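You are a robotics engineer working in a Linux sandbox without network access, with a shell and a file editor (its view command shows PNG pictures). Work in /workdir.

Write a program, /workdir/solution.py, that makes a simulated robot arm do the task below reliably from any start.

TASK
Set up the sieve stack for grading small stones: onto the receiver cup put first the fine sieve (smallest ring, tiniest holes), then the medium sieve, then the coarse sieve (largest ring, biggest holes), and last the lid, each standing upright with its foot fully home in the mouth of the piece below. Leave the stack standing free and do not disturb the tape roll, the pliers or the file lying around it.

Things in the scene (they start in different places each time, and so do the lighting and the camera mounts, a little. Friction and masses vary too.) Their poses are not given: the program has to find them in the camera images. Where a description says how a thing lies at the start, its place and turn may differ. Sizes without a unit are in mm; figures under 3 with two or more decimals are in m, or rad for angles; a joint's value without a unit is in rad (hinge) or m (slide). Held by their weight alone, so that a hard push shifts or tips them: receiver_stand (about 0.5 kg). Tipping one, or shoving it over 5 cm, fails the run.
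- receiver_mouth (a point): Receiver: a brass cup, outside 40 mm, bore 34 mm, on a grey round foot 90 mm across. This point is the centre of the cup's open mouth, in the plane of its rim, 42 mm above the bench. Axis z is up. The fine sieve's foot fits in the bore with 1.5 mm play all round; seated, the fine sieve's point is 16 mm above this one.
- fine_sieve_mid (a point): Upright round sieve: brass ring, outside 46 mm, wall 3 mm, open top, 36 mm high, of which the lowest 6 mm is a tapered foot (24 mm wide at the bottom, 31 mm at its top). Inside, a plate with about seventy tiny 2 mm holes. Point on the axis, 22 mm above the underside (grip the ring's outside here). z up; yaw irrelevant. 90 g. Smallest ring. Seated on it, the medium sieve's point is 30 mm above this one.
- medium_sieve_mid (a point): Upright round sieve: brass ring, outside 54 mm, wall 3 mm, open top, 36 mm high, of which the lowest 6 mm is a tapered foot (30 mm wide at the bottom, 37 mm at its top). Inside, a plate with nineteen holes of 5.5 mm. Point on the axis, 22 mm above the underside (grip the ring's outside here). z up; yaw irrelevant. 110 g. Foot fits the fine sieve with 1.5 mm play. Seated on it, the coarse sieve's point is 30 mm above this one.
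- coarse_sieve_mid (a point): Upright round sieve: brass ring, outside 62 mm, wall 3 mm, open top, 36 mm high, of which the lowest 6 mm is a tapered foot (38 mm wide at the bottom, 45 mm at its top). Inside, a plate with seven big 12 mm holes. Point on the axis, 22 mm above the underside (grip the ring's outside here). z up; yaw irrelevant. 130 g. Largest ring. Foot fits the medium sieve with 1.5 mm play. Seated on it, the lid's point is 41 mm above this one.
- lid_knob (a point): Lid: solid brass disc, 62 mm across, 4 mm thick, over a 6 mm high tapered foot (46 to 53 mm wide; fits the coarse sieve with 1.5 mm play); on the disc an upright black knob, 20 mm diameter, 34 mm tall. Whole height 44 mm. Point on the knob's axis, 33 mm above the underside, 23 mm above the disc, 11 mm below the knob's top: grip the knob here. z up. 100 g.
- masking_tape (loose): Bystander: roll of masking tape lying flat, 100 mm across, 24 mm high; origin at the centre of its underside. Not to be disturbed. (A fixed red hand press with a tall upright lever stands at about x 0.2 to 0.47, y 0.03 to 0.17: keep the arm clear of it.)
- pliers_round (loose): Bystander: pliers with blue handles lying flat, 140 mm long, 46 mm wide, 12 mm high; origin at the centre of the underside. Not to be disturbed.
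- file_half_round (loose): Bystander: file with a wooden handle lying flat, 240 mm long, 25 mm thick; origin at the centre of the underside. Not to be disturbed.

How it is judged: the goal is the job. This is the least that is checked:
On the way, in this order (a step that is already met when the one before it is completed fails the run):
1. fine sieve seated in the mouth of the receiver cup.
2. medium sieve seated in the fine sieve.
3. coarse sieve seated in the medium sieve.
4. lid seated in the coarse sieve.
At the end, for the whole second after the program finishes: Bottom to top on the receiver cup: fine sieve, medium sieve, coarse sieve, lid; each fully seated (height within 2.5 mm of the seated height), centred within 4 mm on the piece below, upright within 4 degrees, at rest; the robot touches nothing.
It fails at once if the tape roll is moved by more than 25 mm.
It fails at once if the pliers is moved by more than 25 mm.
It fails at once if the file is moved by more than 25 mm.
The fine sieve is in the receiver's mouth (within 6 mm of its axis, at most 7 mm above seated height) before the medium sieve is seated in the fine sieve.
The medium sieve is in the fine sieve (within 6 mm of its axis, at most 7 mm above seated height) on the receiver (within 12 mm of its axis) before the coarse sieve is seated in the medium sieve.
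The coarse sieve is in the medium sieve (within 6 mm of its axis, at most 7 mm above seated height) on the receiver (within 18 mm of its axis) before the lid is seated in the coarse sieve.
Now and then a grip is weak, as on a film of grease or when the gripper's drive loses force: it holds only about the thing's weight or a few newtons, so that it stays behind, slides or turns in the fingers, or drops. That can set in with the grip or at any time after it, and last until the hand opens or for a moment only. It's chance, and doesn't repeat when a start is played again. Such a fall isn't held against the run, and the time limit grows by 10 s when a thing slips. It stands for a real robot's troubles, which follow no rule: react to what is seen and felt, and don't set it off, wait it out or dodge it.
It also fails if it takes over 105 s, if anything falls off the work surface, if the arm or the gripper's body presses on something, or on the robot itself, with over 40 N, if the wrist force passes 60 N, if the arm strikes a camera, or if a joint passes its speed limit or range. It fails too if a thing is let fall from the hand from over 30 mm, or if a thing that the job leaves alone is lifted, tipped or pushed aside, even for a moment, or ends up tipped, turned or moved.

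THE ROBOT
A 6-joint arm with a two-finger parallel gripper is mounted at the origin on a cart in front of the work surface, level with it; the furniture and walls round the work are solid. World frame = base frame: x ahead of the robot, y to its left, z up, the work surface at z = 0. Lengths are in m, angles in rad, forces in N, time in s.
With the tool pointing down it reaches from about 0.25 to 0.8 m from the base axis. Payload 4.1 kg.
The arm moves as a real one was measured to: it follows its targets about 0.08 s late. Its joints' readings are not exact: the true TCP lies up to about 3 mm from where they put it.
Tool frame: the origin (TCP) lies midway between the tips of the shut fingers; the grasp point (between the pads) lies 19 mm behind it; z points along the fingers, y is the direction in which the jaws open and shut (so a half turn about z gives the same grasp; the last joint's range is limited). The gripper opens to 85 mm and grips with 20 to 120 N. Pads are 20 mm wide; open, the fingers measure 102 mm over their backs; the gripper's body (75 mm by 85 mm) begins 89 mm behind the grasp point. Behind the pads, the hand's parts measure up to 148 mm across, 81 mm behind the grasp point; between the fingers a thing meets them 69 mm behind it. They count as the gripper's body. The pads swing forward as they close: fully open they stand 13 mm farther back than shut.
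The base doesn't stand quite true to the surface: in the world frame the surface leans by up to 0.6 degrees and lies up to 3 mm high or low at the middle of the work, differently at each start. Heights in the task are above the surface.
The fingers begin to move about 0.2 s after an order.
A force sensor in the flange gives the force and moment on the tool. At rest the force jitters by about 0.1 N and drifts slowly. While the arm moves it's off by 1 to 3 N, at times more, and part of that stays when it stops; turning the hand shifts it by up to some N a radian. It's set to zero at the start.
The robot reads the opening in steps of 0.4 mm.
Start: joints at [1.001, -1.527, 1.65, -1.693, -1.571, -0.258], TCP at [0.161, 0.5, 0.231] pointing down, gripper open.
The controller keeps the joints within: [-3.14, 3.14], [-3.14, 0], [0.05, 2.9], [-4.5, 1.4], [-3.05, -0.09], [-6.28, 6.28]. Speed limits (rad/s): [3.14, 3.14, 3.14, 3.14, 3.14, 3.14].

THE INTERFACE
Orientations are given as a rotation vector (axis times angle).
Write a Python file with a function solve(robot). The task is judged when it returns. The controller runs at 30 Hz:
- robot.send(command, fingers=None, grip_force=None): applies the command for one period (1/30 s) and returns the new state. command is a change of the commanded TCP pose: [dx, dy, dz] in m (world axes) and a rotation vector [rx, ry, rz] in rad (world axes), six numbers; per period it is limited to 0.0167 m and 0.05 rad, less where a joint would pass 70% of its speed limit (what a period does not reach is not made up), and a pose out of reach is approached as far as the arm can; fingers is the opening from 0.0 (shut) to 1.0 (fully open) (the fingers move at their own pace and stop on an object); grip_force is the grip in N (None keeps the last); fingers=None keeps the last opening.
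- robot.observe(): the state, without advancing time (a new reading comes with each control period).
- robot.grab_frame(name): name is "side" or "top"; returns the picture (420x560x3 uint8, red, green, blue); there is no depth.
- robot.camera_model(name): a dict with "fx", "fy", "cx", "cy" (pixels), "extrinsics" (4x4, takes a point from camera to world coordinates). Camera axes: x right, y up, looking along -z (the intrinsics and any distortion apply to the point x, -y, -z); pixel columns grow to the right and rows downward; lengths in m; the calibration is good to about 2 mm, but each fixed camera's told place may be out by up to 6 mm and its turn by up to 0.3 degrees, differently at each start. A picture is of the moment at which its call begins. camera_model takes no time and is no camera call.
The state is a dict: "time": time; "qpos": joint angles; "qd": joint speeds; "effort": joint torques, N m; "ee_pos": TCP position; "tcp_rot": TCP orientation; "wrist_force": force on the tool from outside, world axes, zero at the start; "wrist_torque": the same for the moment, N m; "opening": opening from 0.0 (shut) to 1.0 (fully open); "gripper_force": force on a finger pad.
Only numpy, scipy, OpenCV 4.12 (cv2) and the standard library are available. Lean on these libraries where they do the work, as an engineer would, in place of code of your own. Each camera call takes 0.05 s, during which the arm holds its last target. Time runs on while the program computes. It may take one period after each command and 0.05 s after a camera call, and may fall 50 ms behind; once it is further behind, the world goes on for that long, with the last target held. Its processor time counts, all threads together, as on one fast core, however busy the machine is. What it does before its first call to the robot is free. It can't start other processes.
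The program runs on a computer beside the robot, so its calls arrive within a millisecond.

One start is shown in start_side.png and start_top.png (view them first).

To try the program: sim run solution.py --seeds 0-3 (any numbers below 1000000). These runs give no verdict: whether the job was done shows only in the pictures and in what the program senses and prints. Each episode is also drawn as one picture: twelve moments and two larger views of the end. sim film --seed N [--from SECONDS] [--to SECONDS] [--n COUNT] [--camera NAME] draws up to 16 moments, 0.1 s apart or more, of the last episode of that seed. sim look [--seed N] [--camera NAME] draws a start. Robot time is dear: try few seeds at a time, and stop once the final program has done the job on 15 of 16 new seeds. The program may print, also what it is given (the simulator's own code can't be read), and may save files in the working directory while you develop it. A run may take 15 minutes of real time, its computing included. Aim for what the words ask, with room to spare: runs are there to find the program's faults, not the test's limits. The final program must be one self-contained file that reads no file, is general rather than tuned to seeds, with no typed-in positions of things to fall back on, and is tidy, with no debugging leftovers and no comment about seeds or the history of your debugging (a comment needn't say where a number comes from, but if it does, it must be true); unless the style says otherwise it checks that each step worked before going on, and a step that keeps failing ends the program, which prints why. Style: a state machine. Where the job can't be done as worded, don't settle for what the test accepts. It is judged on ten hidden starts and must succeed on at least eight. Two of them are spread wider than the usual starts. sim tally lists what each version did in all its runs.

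```bash
cd /workdir; ls -la; sim --help; nproc; python3 -c "import cv2,scipy,numpy;print(cv2.__version__,scipy.__version__,numpy.__version__)"; pip list 2>/dev/null
```

View /workdir/start_side.png

View /workdir/start_top.png

```text
total 724
drwxr-xr-x  3 agent agent   4096 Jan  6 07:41 .
drwxr-xr-x 23 root  root    4096 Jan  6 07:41 ..
drwxr-xr-x  2 agent agent   4096 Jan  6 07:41 pics
-rw-r--r--  1 agent agent 405279 Jan  1  1970 start_side.png
-rw-r--r--  1 agent agent 322661 Jan  1  1970 start_top.png
usage: sim [-h] {run,look,film,tally} ...

positional arguments:
  {run,look,film,tally}

options:
  -h, --help            show this help message and exit
4
4.12.0 1.16.1 2.3.5
```

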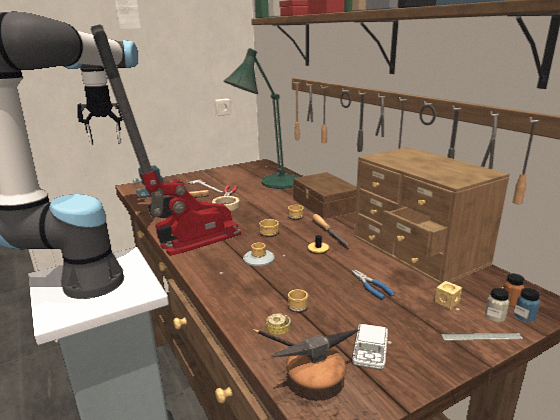

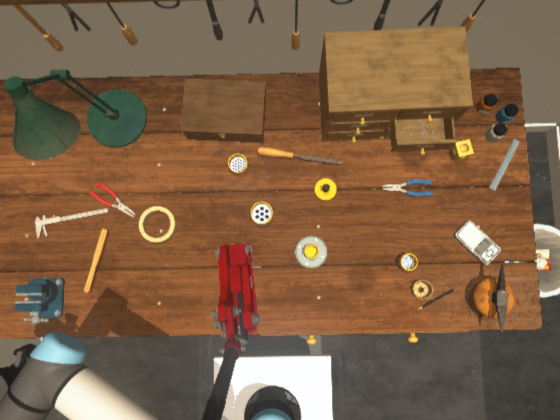

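```bash
cd /workdir; ls pics; for c in run look film tally; do sim $c --help; done; sim look --seed 1; sim look --seed 2 --camera top; ls -la . pics
```

```bash
cd /workdir; python3 -c "
import cv2
a=cv2.imread('start_top.png');print(a.shape)
cv2.imwrite('z1.png',cv2.resize(a[130:320,200:460],None,fx=5,fy=5,interpolation=cv2.INTER_CUBIC))
a=cv2.imread('start_side.png')
cv2.imwrite('z2.png',cv2.resize(a[180:350,190:410],None,fx=6,fy=6,interpolation=cv2.INTER_CUBIC))"
```

View /workdir/z1.png

View /workdir/z2.png

```text
usage: sim run [-h] [--seeds SEEDS] [--film] program

positional arguments:
  program

options:
  -h, --help     show this help message and exit
  --seeds SEEDS
  --film
usage: sim look [-h] [--seed SEED] [--camera CAMERA]

options:
  -h, --help       show this help message and exit
  --seed SEED
  --camera CAMERA
usage: sim film [-h] [--seed SEED] [--from START] [--to STOP] [--n N]
                [--camera CAMERA]

options:
  -h, --help       show this help message and exit
  --seed SEED
  --from START
  --to STOP
  --n N
  --camera CAMERA
usage: sim tally [-h] [program]

positional arguments:
  program

options:
  -h, --help  show this help message and exit
picture: /workdir/pics/look_1.png
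picture: /workdir/pics/look_2.png
.:
total 724
drwxr-xr-x  3 agent agent   4096 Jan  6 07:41 .
drwxr-xr-x 23 root  root    4096 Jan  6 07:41 ..
drwxr-xr-x  2 agent agent   4096 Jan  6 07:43 pics
-rw-r--r--  1 agent agent 405279 Jan  1  1970 start_side.png
-rw-r--r--  1 agent agent 322661 Jan  1  1970 start_top.png

pics:
total 736
drwxr-xr-x 2 agent agent   4096 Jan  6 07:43 .
drwxr-xr-x 3 agent agent   4096 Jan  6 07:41 ..
-rw-r--r-- 1 agent agent 407029 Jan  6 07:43 look_1.png
-rw-r--r-- 1 agent agent 333015 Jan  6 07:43 look_2.png
```

```text
(420, 560, 3)
```

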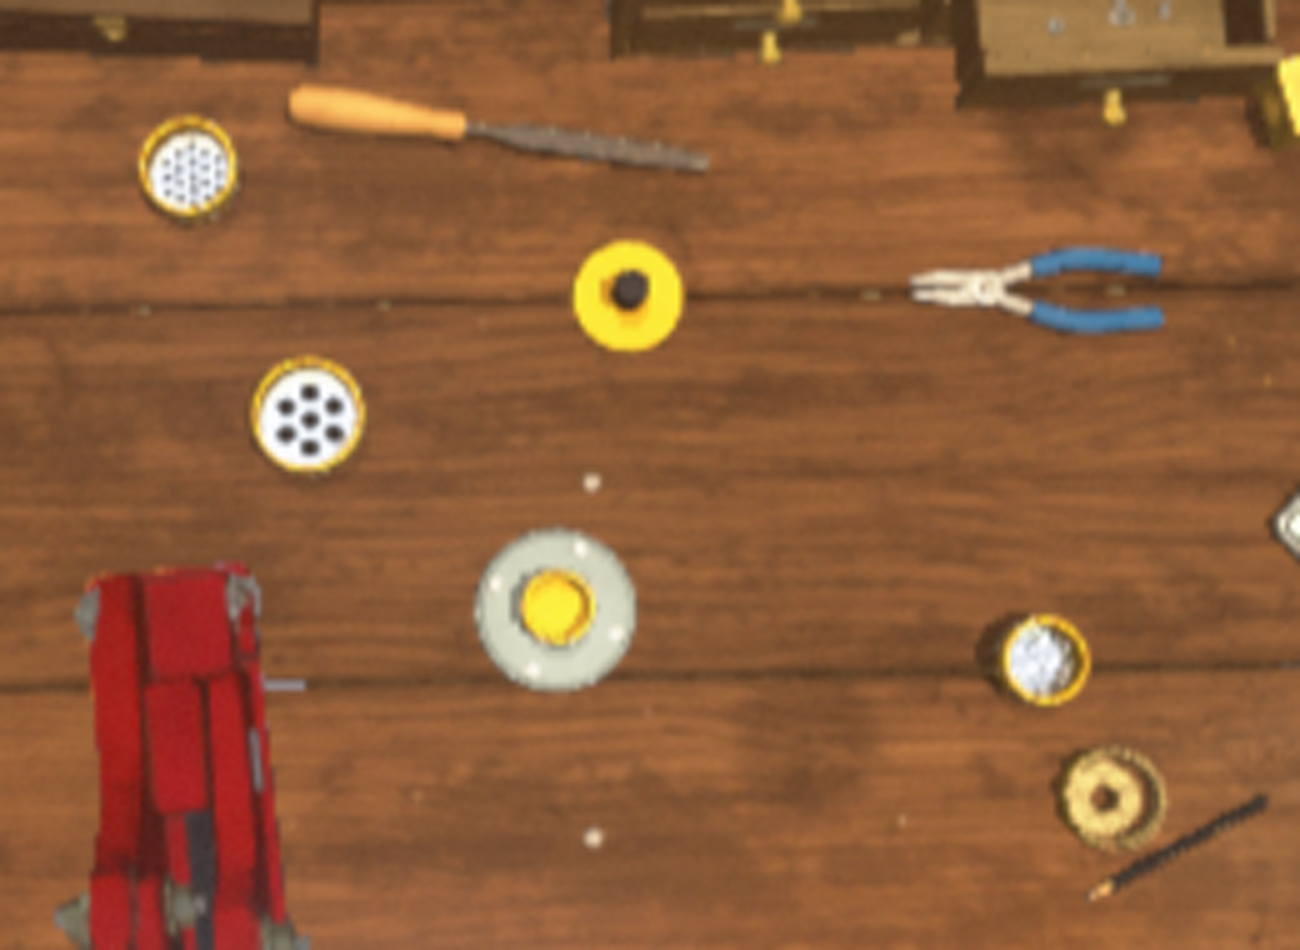

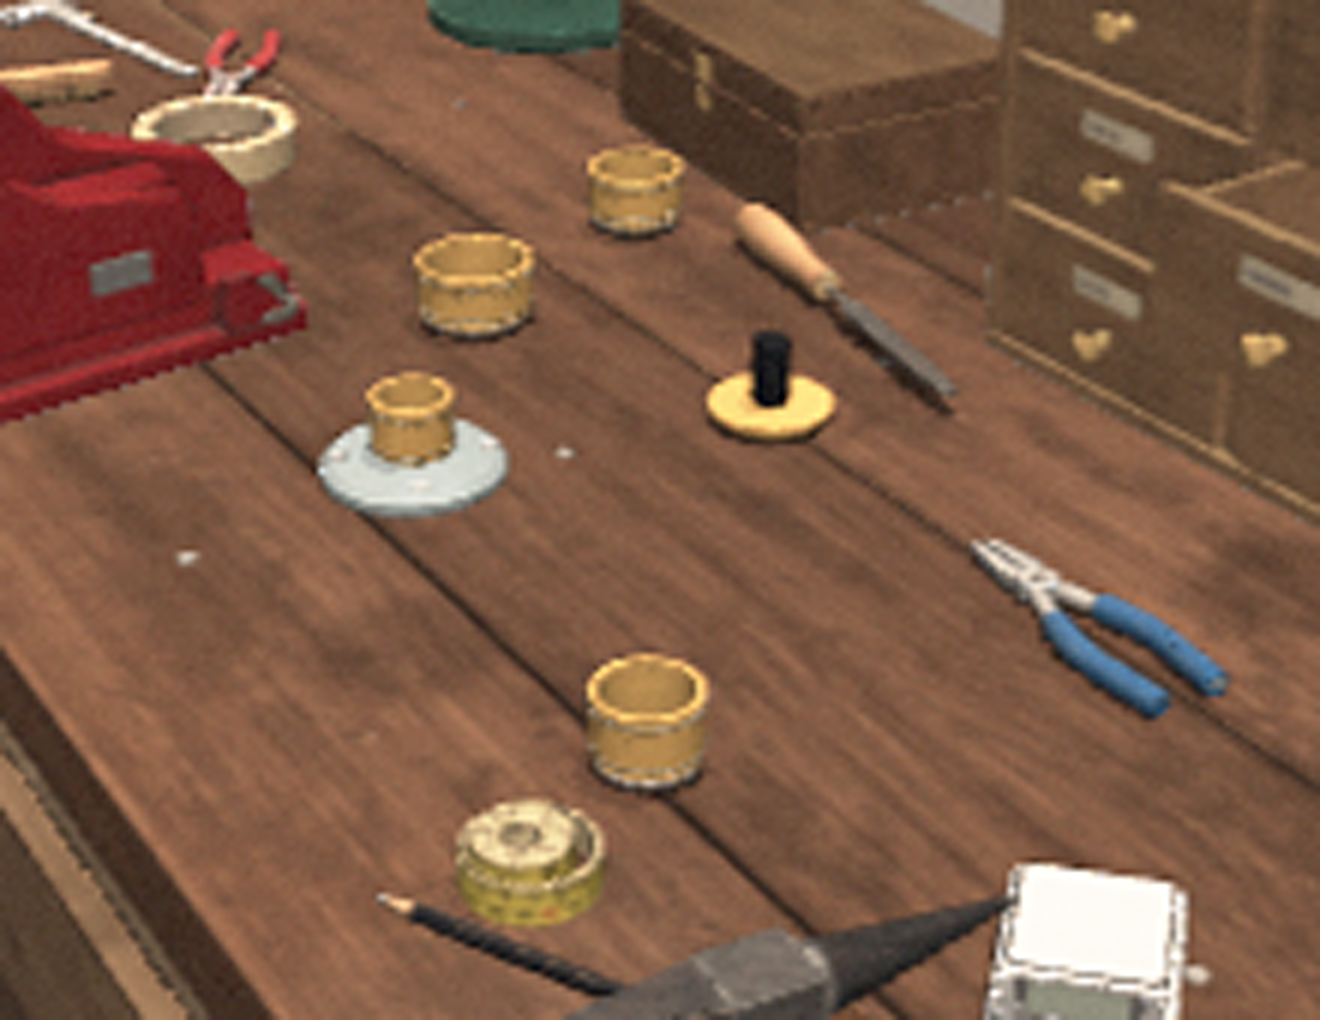

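```bash
cd /workdir; mkdir -p data; cat > dump.py <<'E'
import numpy as np, cv2, pickle, time
def solve(robot):
    s=robot.observe()
    d={'state':s}
    for n in('top','side'):
        d[n]=[robot.grab_frame(n) for _ in range(3)]; d[n+'_m']=robot.camera_model(n)
    print(s); print(d['top_m'],d['side_m'])
    import os
    k=len([f for f in os.listdir('/workdir/data') if f.startswith('d')])
    pickle.dump(d,open('/workdir/data/d%d_%d.pkl'%(time.time()*1000,os.getpid()),'wb'))
E
time sim run dump.py --seeds 0-3; ls data pics; sim tally
```

```bash
cd /workdir; mkdir -p looks; time (for s in $(seq 0 23); do for c in top side; do sim look --seed $s --camera $c >/dev/null; cp pics/look_$s.png looks/${c}_$s.png; done; done); python3 -c "
import cv2,numpy as np
for k in range(2):
  ims=[cv2.imread(f'looks/top_{s}.png')[60:350,100:500] for s in range(12*k,12*k+12)]
  cv2.imwrite(f'm{k}.png',np.vstack([np.hstack(ims[i*4:i*4+4]) for i in range(3)]))
"
```

```text
seed 0: ran (1.6 s)
  peaks (forces smoothed over 0.04 s; joint_speed as a share of its limit): {'wrist_N': 0.03, 'joint_speed': 0.0}
  printed:
    {'time': 0.0, 'qpos': array([ 1.000872, -1.52712 ,  1.649652, -1.693188, -1.5708  , -0.258168]), 'qd': array([ 0.00046277, -0.00010044,  0.00040251, -0.00098675,  0.00038357,
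           -0.00011459]), 'effort': array([ 3.05041784e-02, -2.50567414e+01, -2.29447578e+01, -2.56312814e+00,
           -8.98444987e-03,  2.08148976e-02]), 'ee_pos': array([0.1610517 , 0.49964945, 0.23114223]), 'tcp_rot': array([ 2.53933747e+00,  1.84960215e+00, -2.03302870e-04]), 'wrist_force': array([0., 0., 0.]), 'wrist_torque': array([-5.63190715e-05, -7.92427328e-04,  4.79347532e-04]), 'gripper_force': 0.0, 'opening': 1.001639344262295}
    {'fx': 489.7745382747686, 'fy': 489.7745382747686, 'cx': 282.44554643983747, 'cy': 209.0830855022366, 'extrinsics': array([[ 0.00263566,  0.99042609, -0.13801892,  0.35953979],
           [-0.99999039,  0.0021267 , -0.00383496, -0.0358258 ],
           [-0.00350472,  0.1380277 ,  0.99042217,  1.36237295],
           [ 0.        ,  0.        ,  0.        ,  1.        ]])} {'fx': 437.9963960744363, 'fy': 437.9963960744363, 'cx': 277.80891700660834, 'cy': 221.66071815355866, 'extrinsics': array([[ 0.86662136,  0.22314714, -0.44628776, -0.06145175],
           [-0.49835498,  0.34283155, -0.79630951, -1.10220195],
           [-0.02469267,  0.91250856,  0.40831164,  0.5964322 ],
           [ 0.        ,  0.        ,  0.        ,  1.        ]])}
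seed 1: ran (1.6 s)
  peaks (forces smoothed over 0.04 s; joint_speed as a share of its limit): {'wrist_N': 0.04, 'joint_speed': 0.0}
  printed:
    {'time': 0.0, 'qpos': array([ 1.000908, -1.527084,  1.649604, -1.693224, -1.570788, -0.258084]), 'qd': array([-0.00043838,  0.00010111, -0.00118939,  0.0011056 , -0.00012022,
            0.00065089]), 'effort': array([ -0.19873609, -24.73339798, -22.95759185,  -2.57122642,
             0.04284688,   0.0485392 ]), 'ee_pos': array([0.16104714, 0.49968307, 0.23115102]), 'tcp_rot': array([ 2.53940498e+00,  1.84955805e+00, -1.39883959e-04]), 'wrist_force': array([0., 0., 0.]), 'wrist_torque': array([0.00918468, 0.00612277, 0.00346089]), 'gripper_force': 0.0, 'opening': 1.001639344262295}
    {'fx': 489.7745382747686, 'fy': 489.7745382747686, 'cx': 282.44554643983747, 'cy': 209.0830855022366, 'extrinsics': array([[-0.01915683,  0.99422955, -0.10554916,  0.3703056 ],
           [-0.9998031 , -0.01850324,  0.00716814, -0.03819131],
           [ 0.00517378,  0.10566569,  0.99438825,  1.35634433],
           [ 0.        ,  0.        ,  0.        ,  1.        ]])} {'fx': 437.9963960744363, 'fy': 437.9963960744363, 'cx': 277.80891700660834, 'cy': 221.66071815355866, 'extrinsics': array([[ 0.87244624,  0.23160799, -0.43034323, -0.03879046],
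           [-0.4884278 ,  0.38330286, -0.78391148, -1.09353169],
           [-0.01660837,  0.89411222,  0.44753492,  0.62790113],
           [ 0.        ,  0.        ,  0.        ,  1.        ]])}
seed 2: ran (1.6 s)
  peaks (forces smoothed over 0.04 s; joint_speed as a share of its limit): {'wrist_N': 0.04, 'joint_speed': 0.0}
  printed:
    {'time': 0.0, 'qpos': array([ 1.000944, -1.527084,  1.649628, -1.693188, -1.570824, -0.25806 ]), 'qd': array([-3.14432761e-04, -1.09170438e-04,  2.32206139e-06,  3.32961137e-04,
           -8.44297202e-05, -3.19504328e-04]), 'effort': array([ 9.14750811e-02, -2.52603306e+01, -2.29379754e+01, -2.56046099e+00,
           -2.50866536e-03, -3.75026623e-02]), 'ee_pos': array([0.1610279 , 0.49966632, 0.23113569]), 'tcp_rot': array([ 2.53934915e+00,  1.84954071e+00, -2.07174216e-04]), 'wrist_force': array([0., 0., 0.]), 'wrist_torque': array([-0.000141  ,  0.00133433,  0.00100621]), 'gripper_force': 0.0, 'opening': 1.001639344262295}
    {'fx': 489.7745382747686, 'fy': 489.7745382747686, 'cx': 282.44554643983747, 'cy': 209.0830855022366, 'extrinsics': array([[-0.02919555,  0.9902631 , -0.13611248,  0.34291785],
           [-0.9994793 , -0.03079248, -0.00964135, -0.05605729],
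           [-0.01373871,  0.13576012,  0.99064648,  1.38301622],
           [ 0.        ,  0.        ,  0.        ,  1.        ]])} {'fx': 437.9963960744363, 'fy': 437.9963960744363, 'cx': 277.80891700660834, 'cy': 221.66071815355866, 'extrinsics': array([[ 0.87494131,  0.21006826, -0.43629008, -0.03997195],
           [-0.48384516,  0.34339938, -0.80496629, -1.10318137],
           [-0.01927612,  0.9153951 ,  0.40209481,  0.60888412],
           [ 0.        ,  0.        ,  0.        ,  1.        ]])}
seed 3: ran (1.6 s)
  peaks (forces smoothed over 0.04 s; joint_speed as a share of its limit): {'wrist_N': 0.02, 'joint_speed': 0.0}
  printed:
    {'time': 0.0, 'qpos': array([ 1.00092 , -1.527084,  1.649592, -1.6932  , -1.570752, -0.258096]), 'qd': array([ 4.97113429e-05,  4.94734135e-04,  8.57948913e-04, -4.04930312e-04,
            7.51118419e-04, -7.50526769e-04]), 'effort': array([ 2.89295376e-01, -2.53785879e+01, -2.29442846e+01, -2.49998865e+00,
            3.71851648e-02, -7.36277176e-03]), 'ee_pos': array([0.16103011, 0.49968836, 0.23115449]), 'tcp_rot': array([-2.53940081e+00, -1.84960165e+00,  1.77972518e-04]), 'wrist_force': array([0., 0., 0.]), 'wrist_torque': array([-0.00723059,  0.00113251,  0.00551206]), 'gripper_force': 0.0, 'opening': 1.001639344262295}
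    {'fx': 489.7745382747686, 'fy': 489.7745382747686, 'cx': 282.44554643983747, 'cy': 209.0830855022366, 'extrinsics': array([[-0.01237426,  0.99130373, -0.13101068,  0.3469346 ],
           [-0.99989783, -0.0132049 , -0.00547337, -0.05084833],
           [-0.00715575,  0.13092957,  0.99136585,  1.37476837],
           [ 0.        ,  0.        ,  0.        ,  1.        ]])} {'fx': 437.9963960744363, 'fy': 437.9963960744363, 'cx': 277.80891700660834, 'cy': 221.66071815355866, 'extrinsics': array([[ 0.87716195,  0.17195388, -0.44835117, -0.06797782],
           [-0.47888834,  0.38207359, -0.79037063, -1.10313505],
           [ 0.03539585,  0.90799319,  0.41748712,  0.60318912],
           [ 0.        ,  0.        ,  0.        ,  1.        ]])}
4 run
data:
d1799221443768_936.pkl
d1799221444731_934.pkl
d1799221445695_935.pkl
d1799221445748_933.pkl

pics:
look_1.png
look_2.png
version 1, dump.py: 4 runs, on seeds 0-3; peak wrist force 0 N, highest fall 0 mm, largest shift of a thing to be left alone 0 mm
The program as it stands hasn't run.

real	0m11.721s
user	0m0.032s
sys	0m0.000s
```

```text
cp: cannot stat 'pics/look_0.png': No such file or directory
cp: cannot stat 'pics/look_0.png': No such file or directory

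real	1m33.954s
user	0m1.280s
sys	0m0.356s
[ WARN:0@0.007] global loadsave.cpp:275 findDecoder imread_('looks/top_0.png'): can't open/read file: check file path/integrity
Traceback (most recent call last):
  File "<string>", line 4, in <module>
    ims=[cv2.imread(f'looks/top_{s}.png')[60:350,100:500] for s in range(12*k,12*k+12)]
         ~~~~~~~~~~~~~~~~~~~~~~~~~~~~~~~~^^^^^^^^^^^^^^^^
TypeError: 'NoneType' object is not subscriptable
```

```bash
cd /workdir; sim look --seed 0 --camera top; python3 -c "
import cv2,numpy as np
for k in range(2):
  ims=[cv2.imread(f'looks/top_{max(s,1)}.png')[60:350,100:500] for s in range(12*k,12*k+12)]
  cv2.imwrite(f'm{k}.png',np.vstack([np.hstack(ims[i*4:i*4+4]) for i in range(3)]))
ims=[cv2.imread(f'looks/side_{max(s,1)}.png')[120:400,100:500] for s in range(12)]
cv2.imwrite(f'm2.png',np.vstack([np.hstack(ims[i*4:i*4+4]) for i in range(3)]))
"
```

View /workdir/m0.png

View /workdir/m1.png

View /workdir/m2.png

```text
picture: /workdir/pics/look_51.png
```

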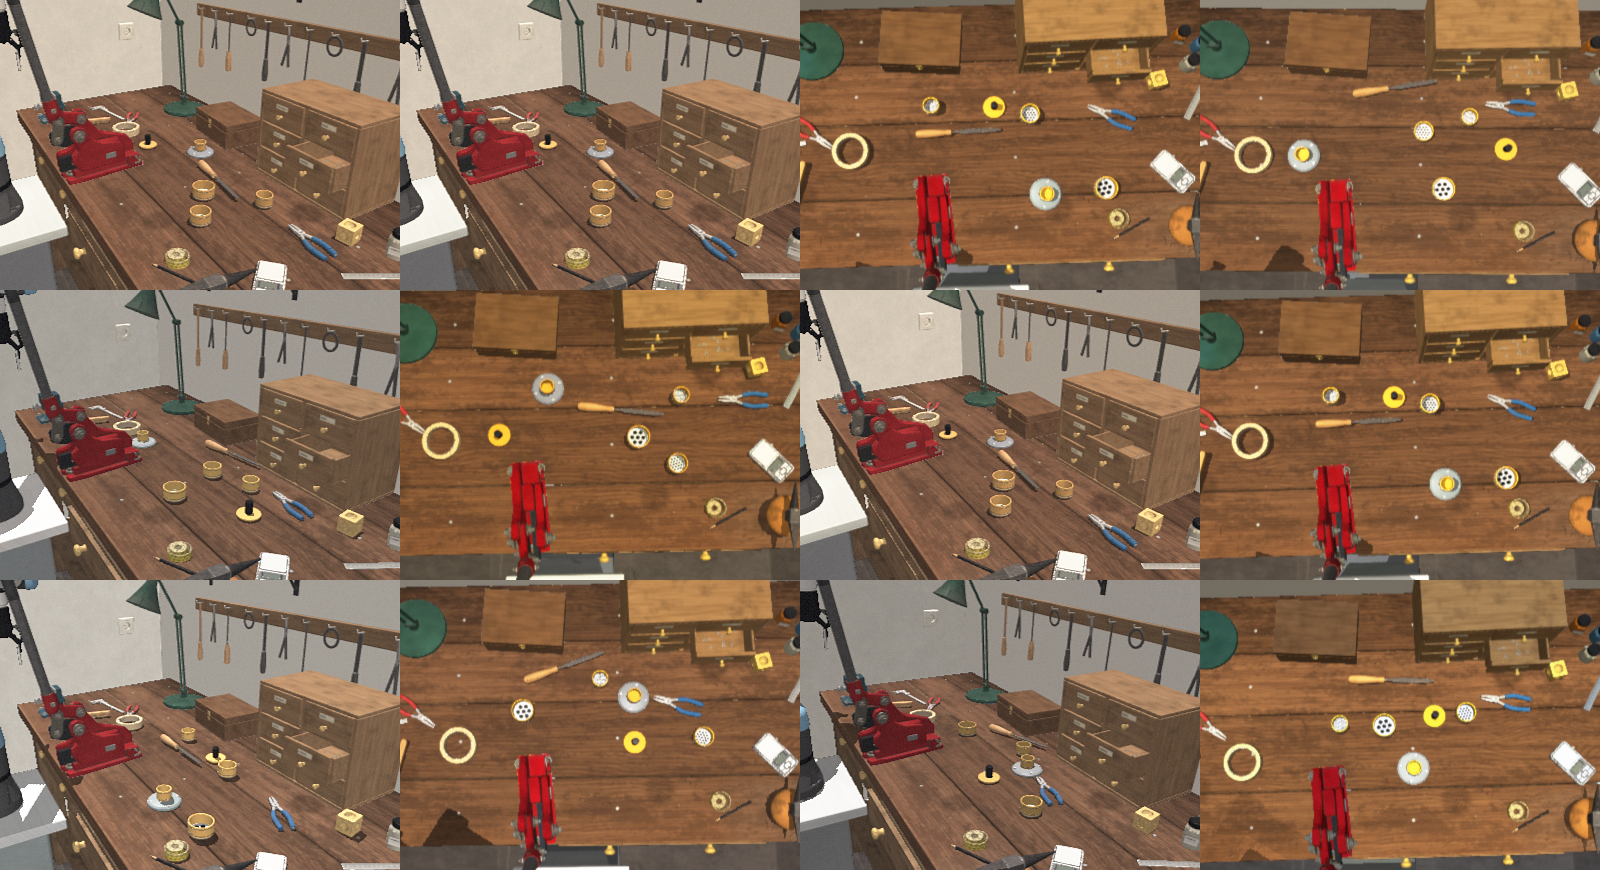

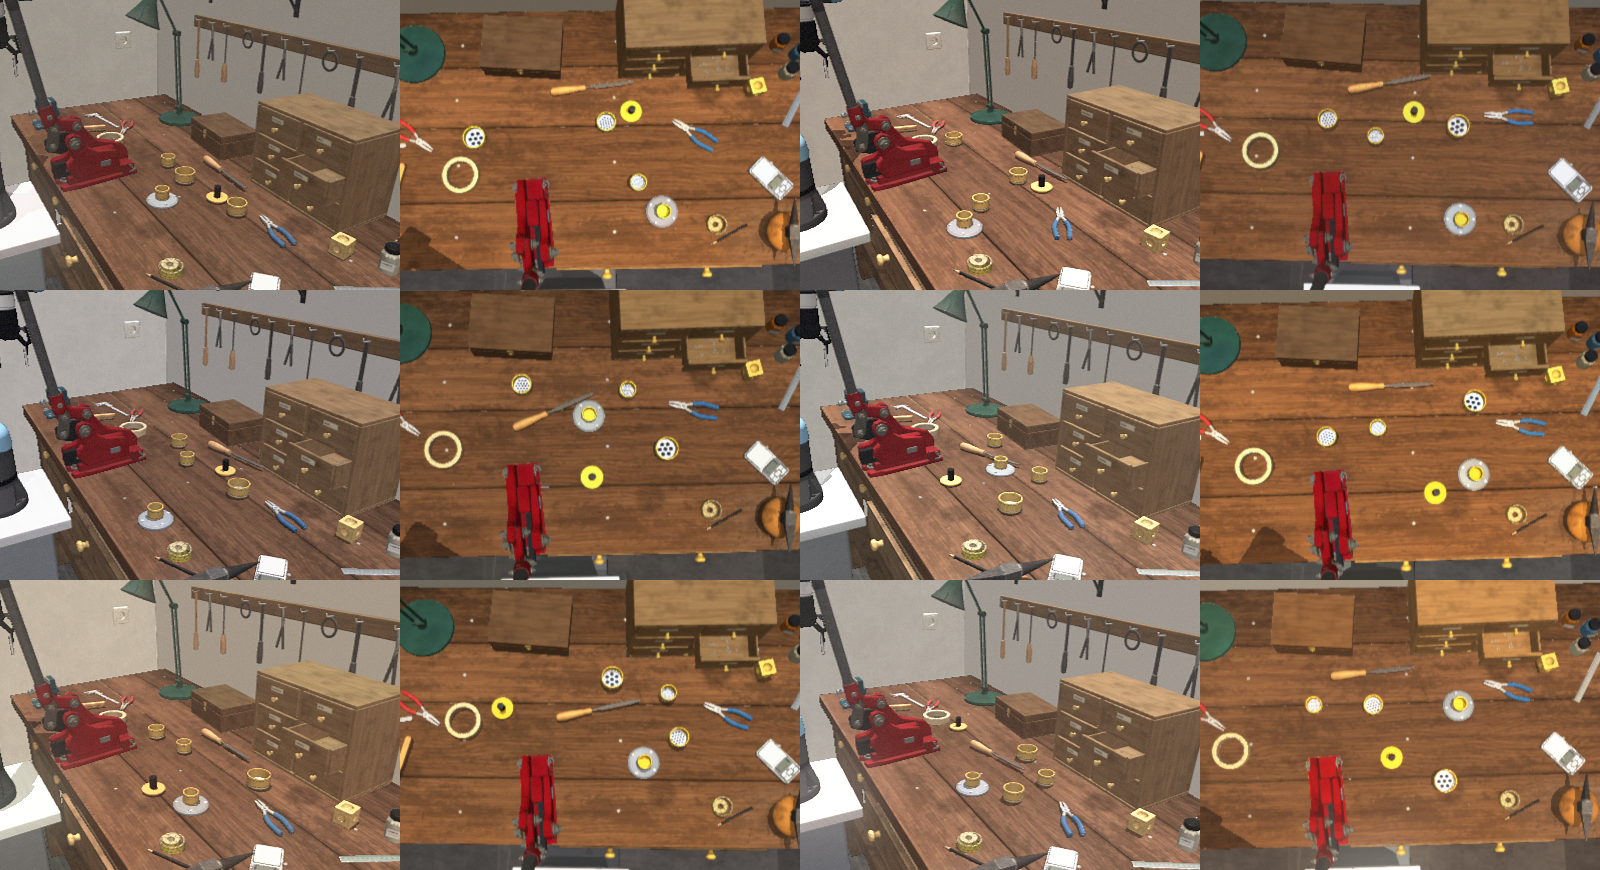

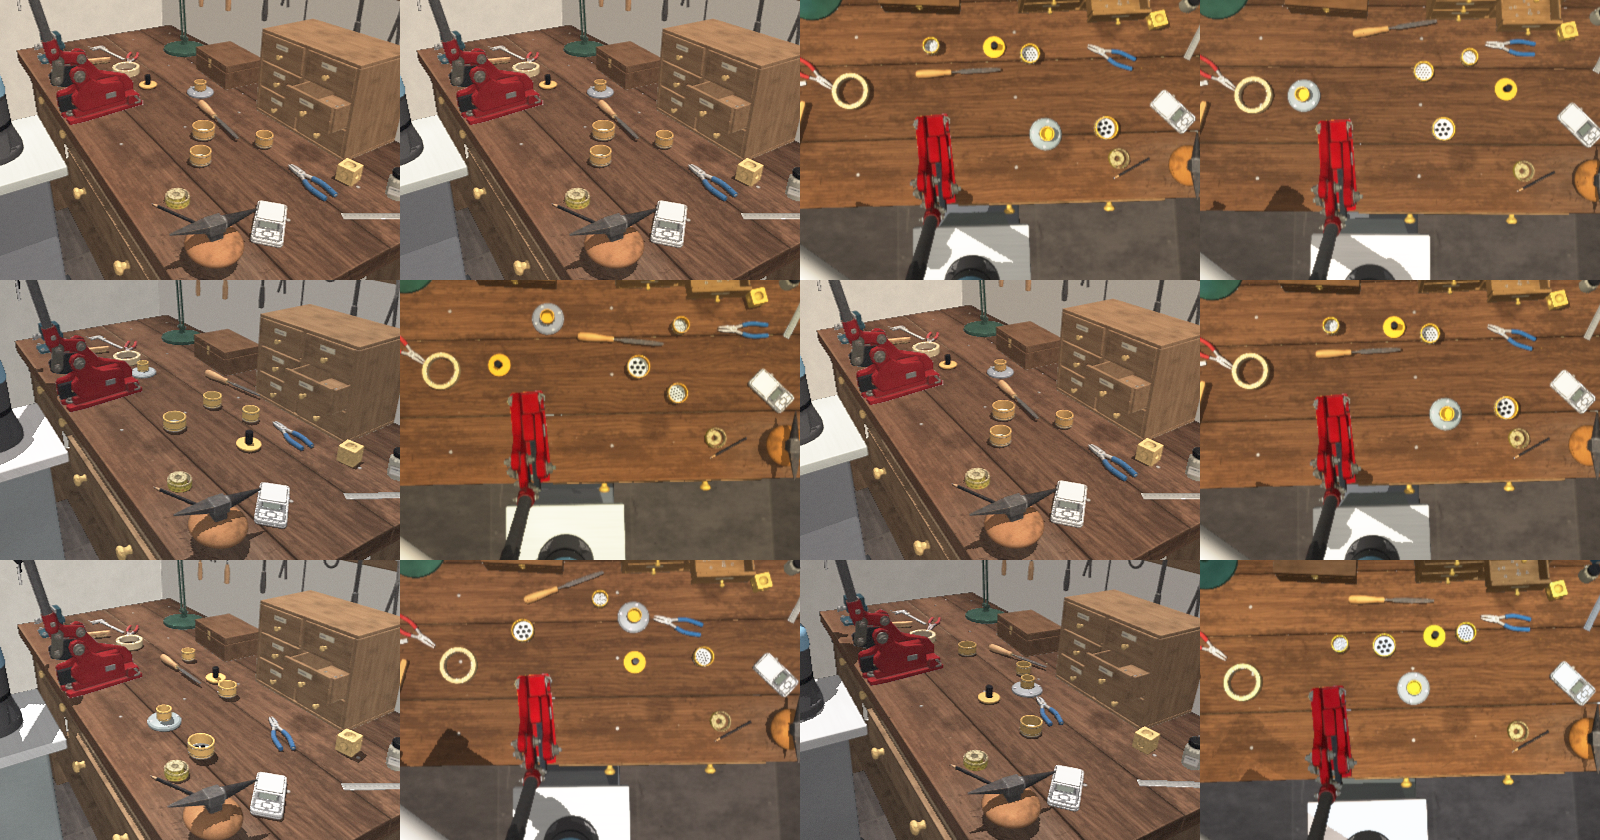

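```bash
cd /workdir; rm looks/*; for s in $(seq 0 23); do cp pics/look_$((3+2*s)).png looks/top_$s.png; cp pics/look_$((4+2*s)).png looks/side_$s.png; done
python3 -c "
import cv2,numpy as np,pickle,glob,os
fs=glob.glob('data/d*.pkl')
x={0.35953979:0,0.3703056:1,0.34291785:2,0.3469346:3}
for f in fs:
  d=pickle.load(open(f,'rb')); s=x[round(d['top_m']['extrinsics'][0,3],8)]; os.rename(f,f'data/s{s}.pkl')
  print(s,np.abs(d['top'][0].astype(float)-d['top'][1]).mean(), np.abs(d['top'][0].astype(float)-cv2.imread(f'looks/top_{s}.png')[...,::-1]).mean())
ims=[cv2.imread(f'looks/top_{s}.png')[80:350,120:480] for s in range(24)]
cv2.imwrite(f'm0.png',np.vstack([np.hstack(ims[i*5:i*5+5]) for i in range(4)]))
d=pickle.load(open('data/s2.pkl','rb'))
a=cv2.resize(d['side'][0][0:300,0:280,::-1],None,fx=3,fy=3,interpolation=cv2.INTER_CUBIC)
b=cv2.resize(d['top'][0][120:420,140:340,::-1],None,fx=3,fy=3,interpolation=cv2.INTER_CUBIC)
cv2.imwrite('z1.png',np.hstack([a,b]))
"
```

View /workdir/m0.png

View /workdir/z1.png

```text
0 1.0842162698412698 0.0
2 1.1139625850340136 0.0
3 1.0907157029478458 0.0
1 1.1262273242630385 0.0
```

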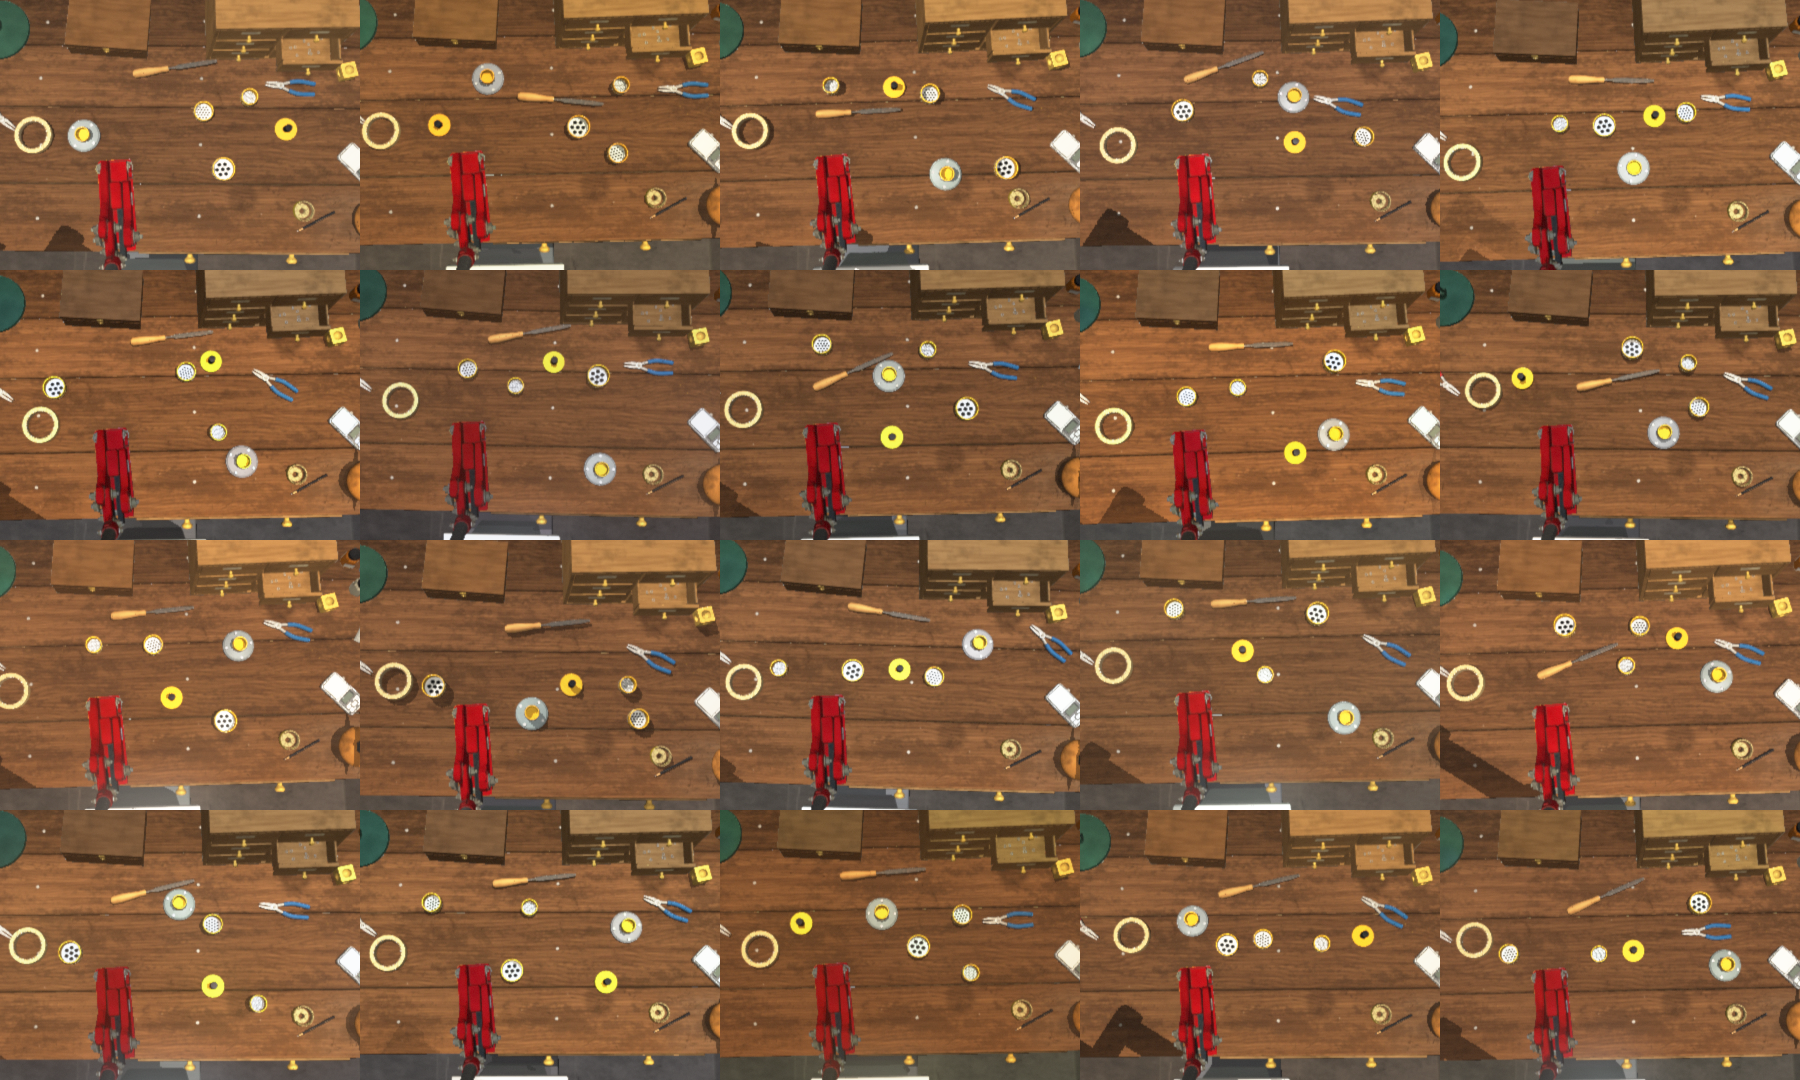

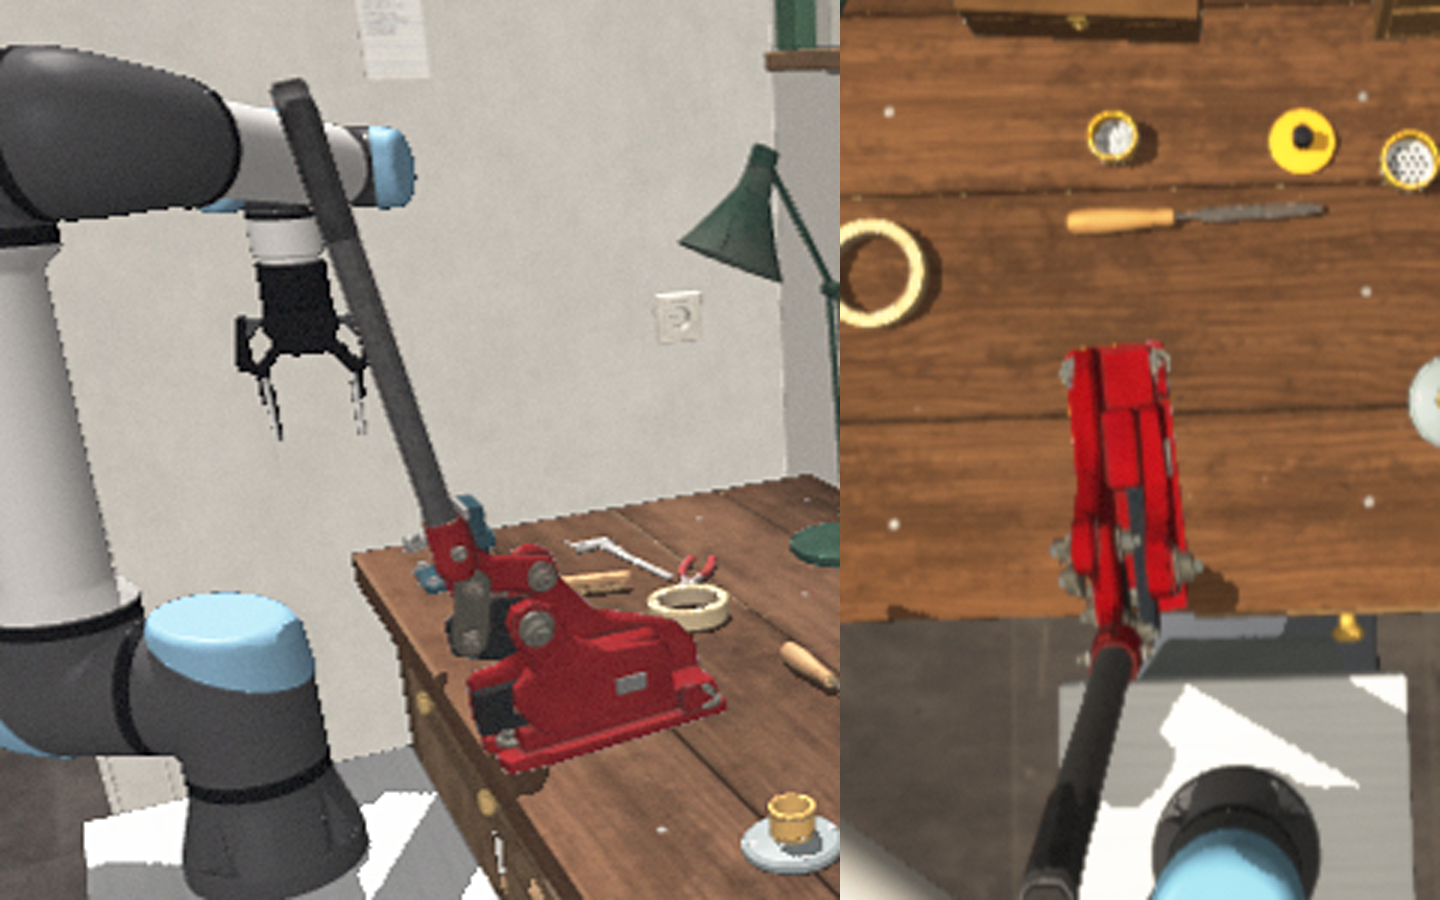

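```bash
cd /workdir; cat > geo.py <<'E'
import numpy as np,pickle
from scipy.spatial.transform import Rotation as R
def ray(m,u,v):
    E=m['extrinsics']; d=E[:3,:3]@np.array([(u-m['cx'])/m['fx'],-(v-m['cy'])/m['fy'],-1]); return E[:3,3],d/np.linalg.norm(d)
def tri(d,s,t):
    A=0;b=0;rs=[ray(d['side_m'],*s),ray(d['top_m'],*t)]
    for o,r in rs:
        P=np.eye(3)-np.outer(r,r);A=A+P;b=b+P@o
    p=np.linalg.solve(A,b); o,r=rs[0]
    return p.round(3),np.linalg.norm(np.cross(p-o,r)).round(4)
def onz(m,u,v,z):
    o,r=ray(m,u,v);return o+r*(z-o[2])/r[2]
def proj(m,p):
    E=m['extrinsics'];c=(np.asarray(p)-E[:3,3])@E[:3,:3]
    return np.stack([m['cx']+m['fx']*c[...,0]/-c[...,2],m['cy']+m['fy']*c[...,1]/c[...,2]],-1)
DH=[(0.1625,0,np.pi/2),(0,-.425,0),(0,-.3922,0),(.1333,0,np.pi/2),(.0997,0,-np.pi/2),(.0996,0,0)]
def fk(q):
    T=np.diag([-1.,-1,1,1]);o=[]
    for t,(d,a,al) in zip(q,DH):
        c,s,ca,sa=np.cos(t),np.sin(t),np.cos(al),np.sin(al)
        T=T@np.array([[c,-s*ca,s*sa,a*c],[s,c*ca,-c*sa,a*s],[0,sa,ca,d],[0,0,0,1]]);o.append(T)
    return o
if __name__=='__main__':
    d=pickle.load(open('data/s2.pkl','rb'))
    f=lambda s,t:tri(d,(s[0]/3,s[1]/3),((t[0]-840)/3+140,t[1]/3+120))
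    print('top',f((289,85),(1048,890)),'base',f((443,522),(1115,655)),'nose',f((722,690),(1165,350)),'hump',f((535,548),(1105,540)))
    for T in fk(d['state']['qpos']):print(T[:3,3].round(4))
    print(T.round(3),d['state']['ee_pos'],R.from_rotvec(d['state']['tcp_rot']).as_matrix().round(3))
    import cv2
    cv2.imwrite('z1.png',np.hstack([cv2.resize(d['side'][0][50:350,200:560,::-1],None,fx=3,fy=3),cv2.resize(d['top'][0][0:300,160:520,::-1],None,fx=3,fy=3)]))
E
python3 geo.py
```

View /workdir/z1.png

```text
top (array([0.134, 0.071, 0.618]), np.float64(0.0049)) base (array([0.204, 0.079, 0.252]), np.float64(0.0047)) nose (array([0.454, 0.054, 0.033]), np.float64(0.0004)) hump (array([0.288, 0.091, 0.209]), np.float64(0.0039))
[0.     0.     0.1625]
[0.01   0.0156 0.5871]
[0.22   0.3434 0.5392]
[0.1078 0.4153 0.5392]
[0.1616 0.4992 0.5391]
[0.1616 0.4992 0.4395]
[[ 0.952 -0.307 -0.     0.162]
 [-0.307 -0.952 -0.     0.499]
 [-0.     0.    -1.     0.44 ]
 [ 0.     0.     0.     1.   ]] [0.1610279  0.49966632 0.23113569] [[ 0.307  0.952 -0.   ]
 [ 0.952 -0.307 -0.   ]
 [-0.    -0.    -1.   ]]
```

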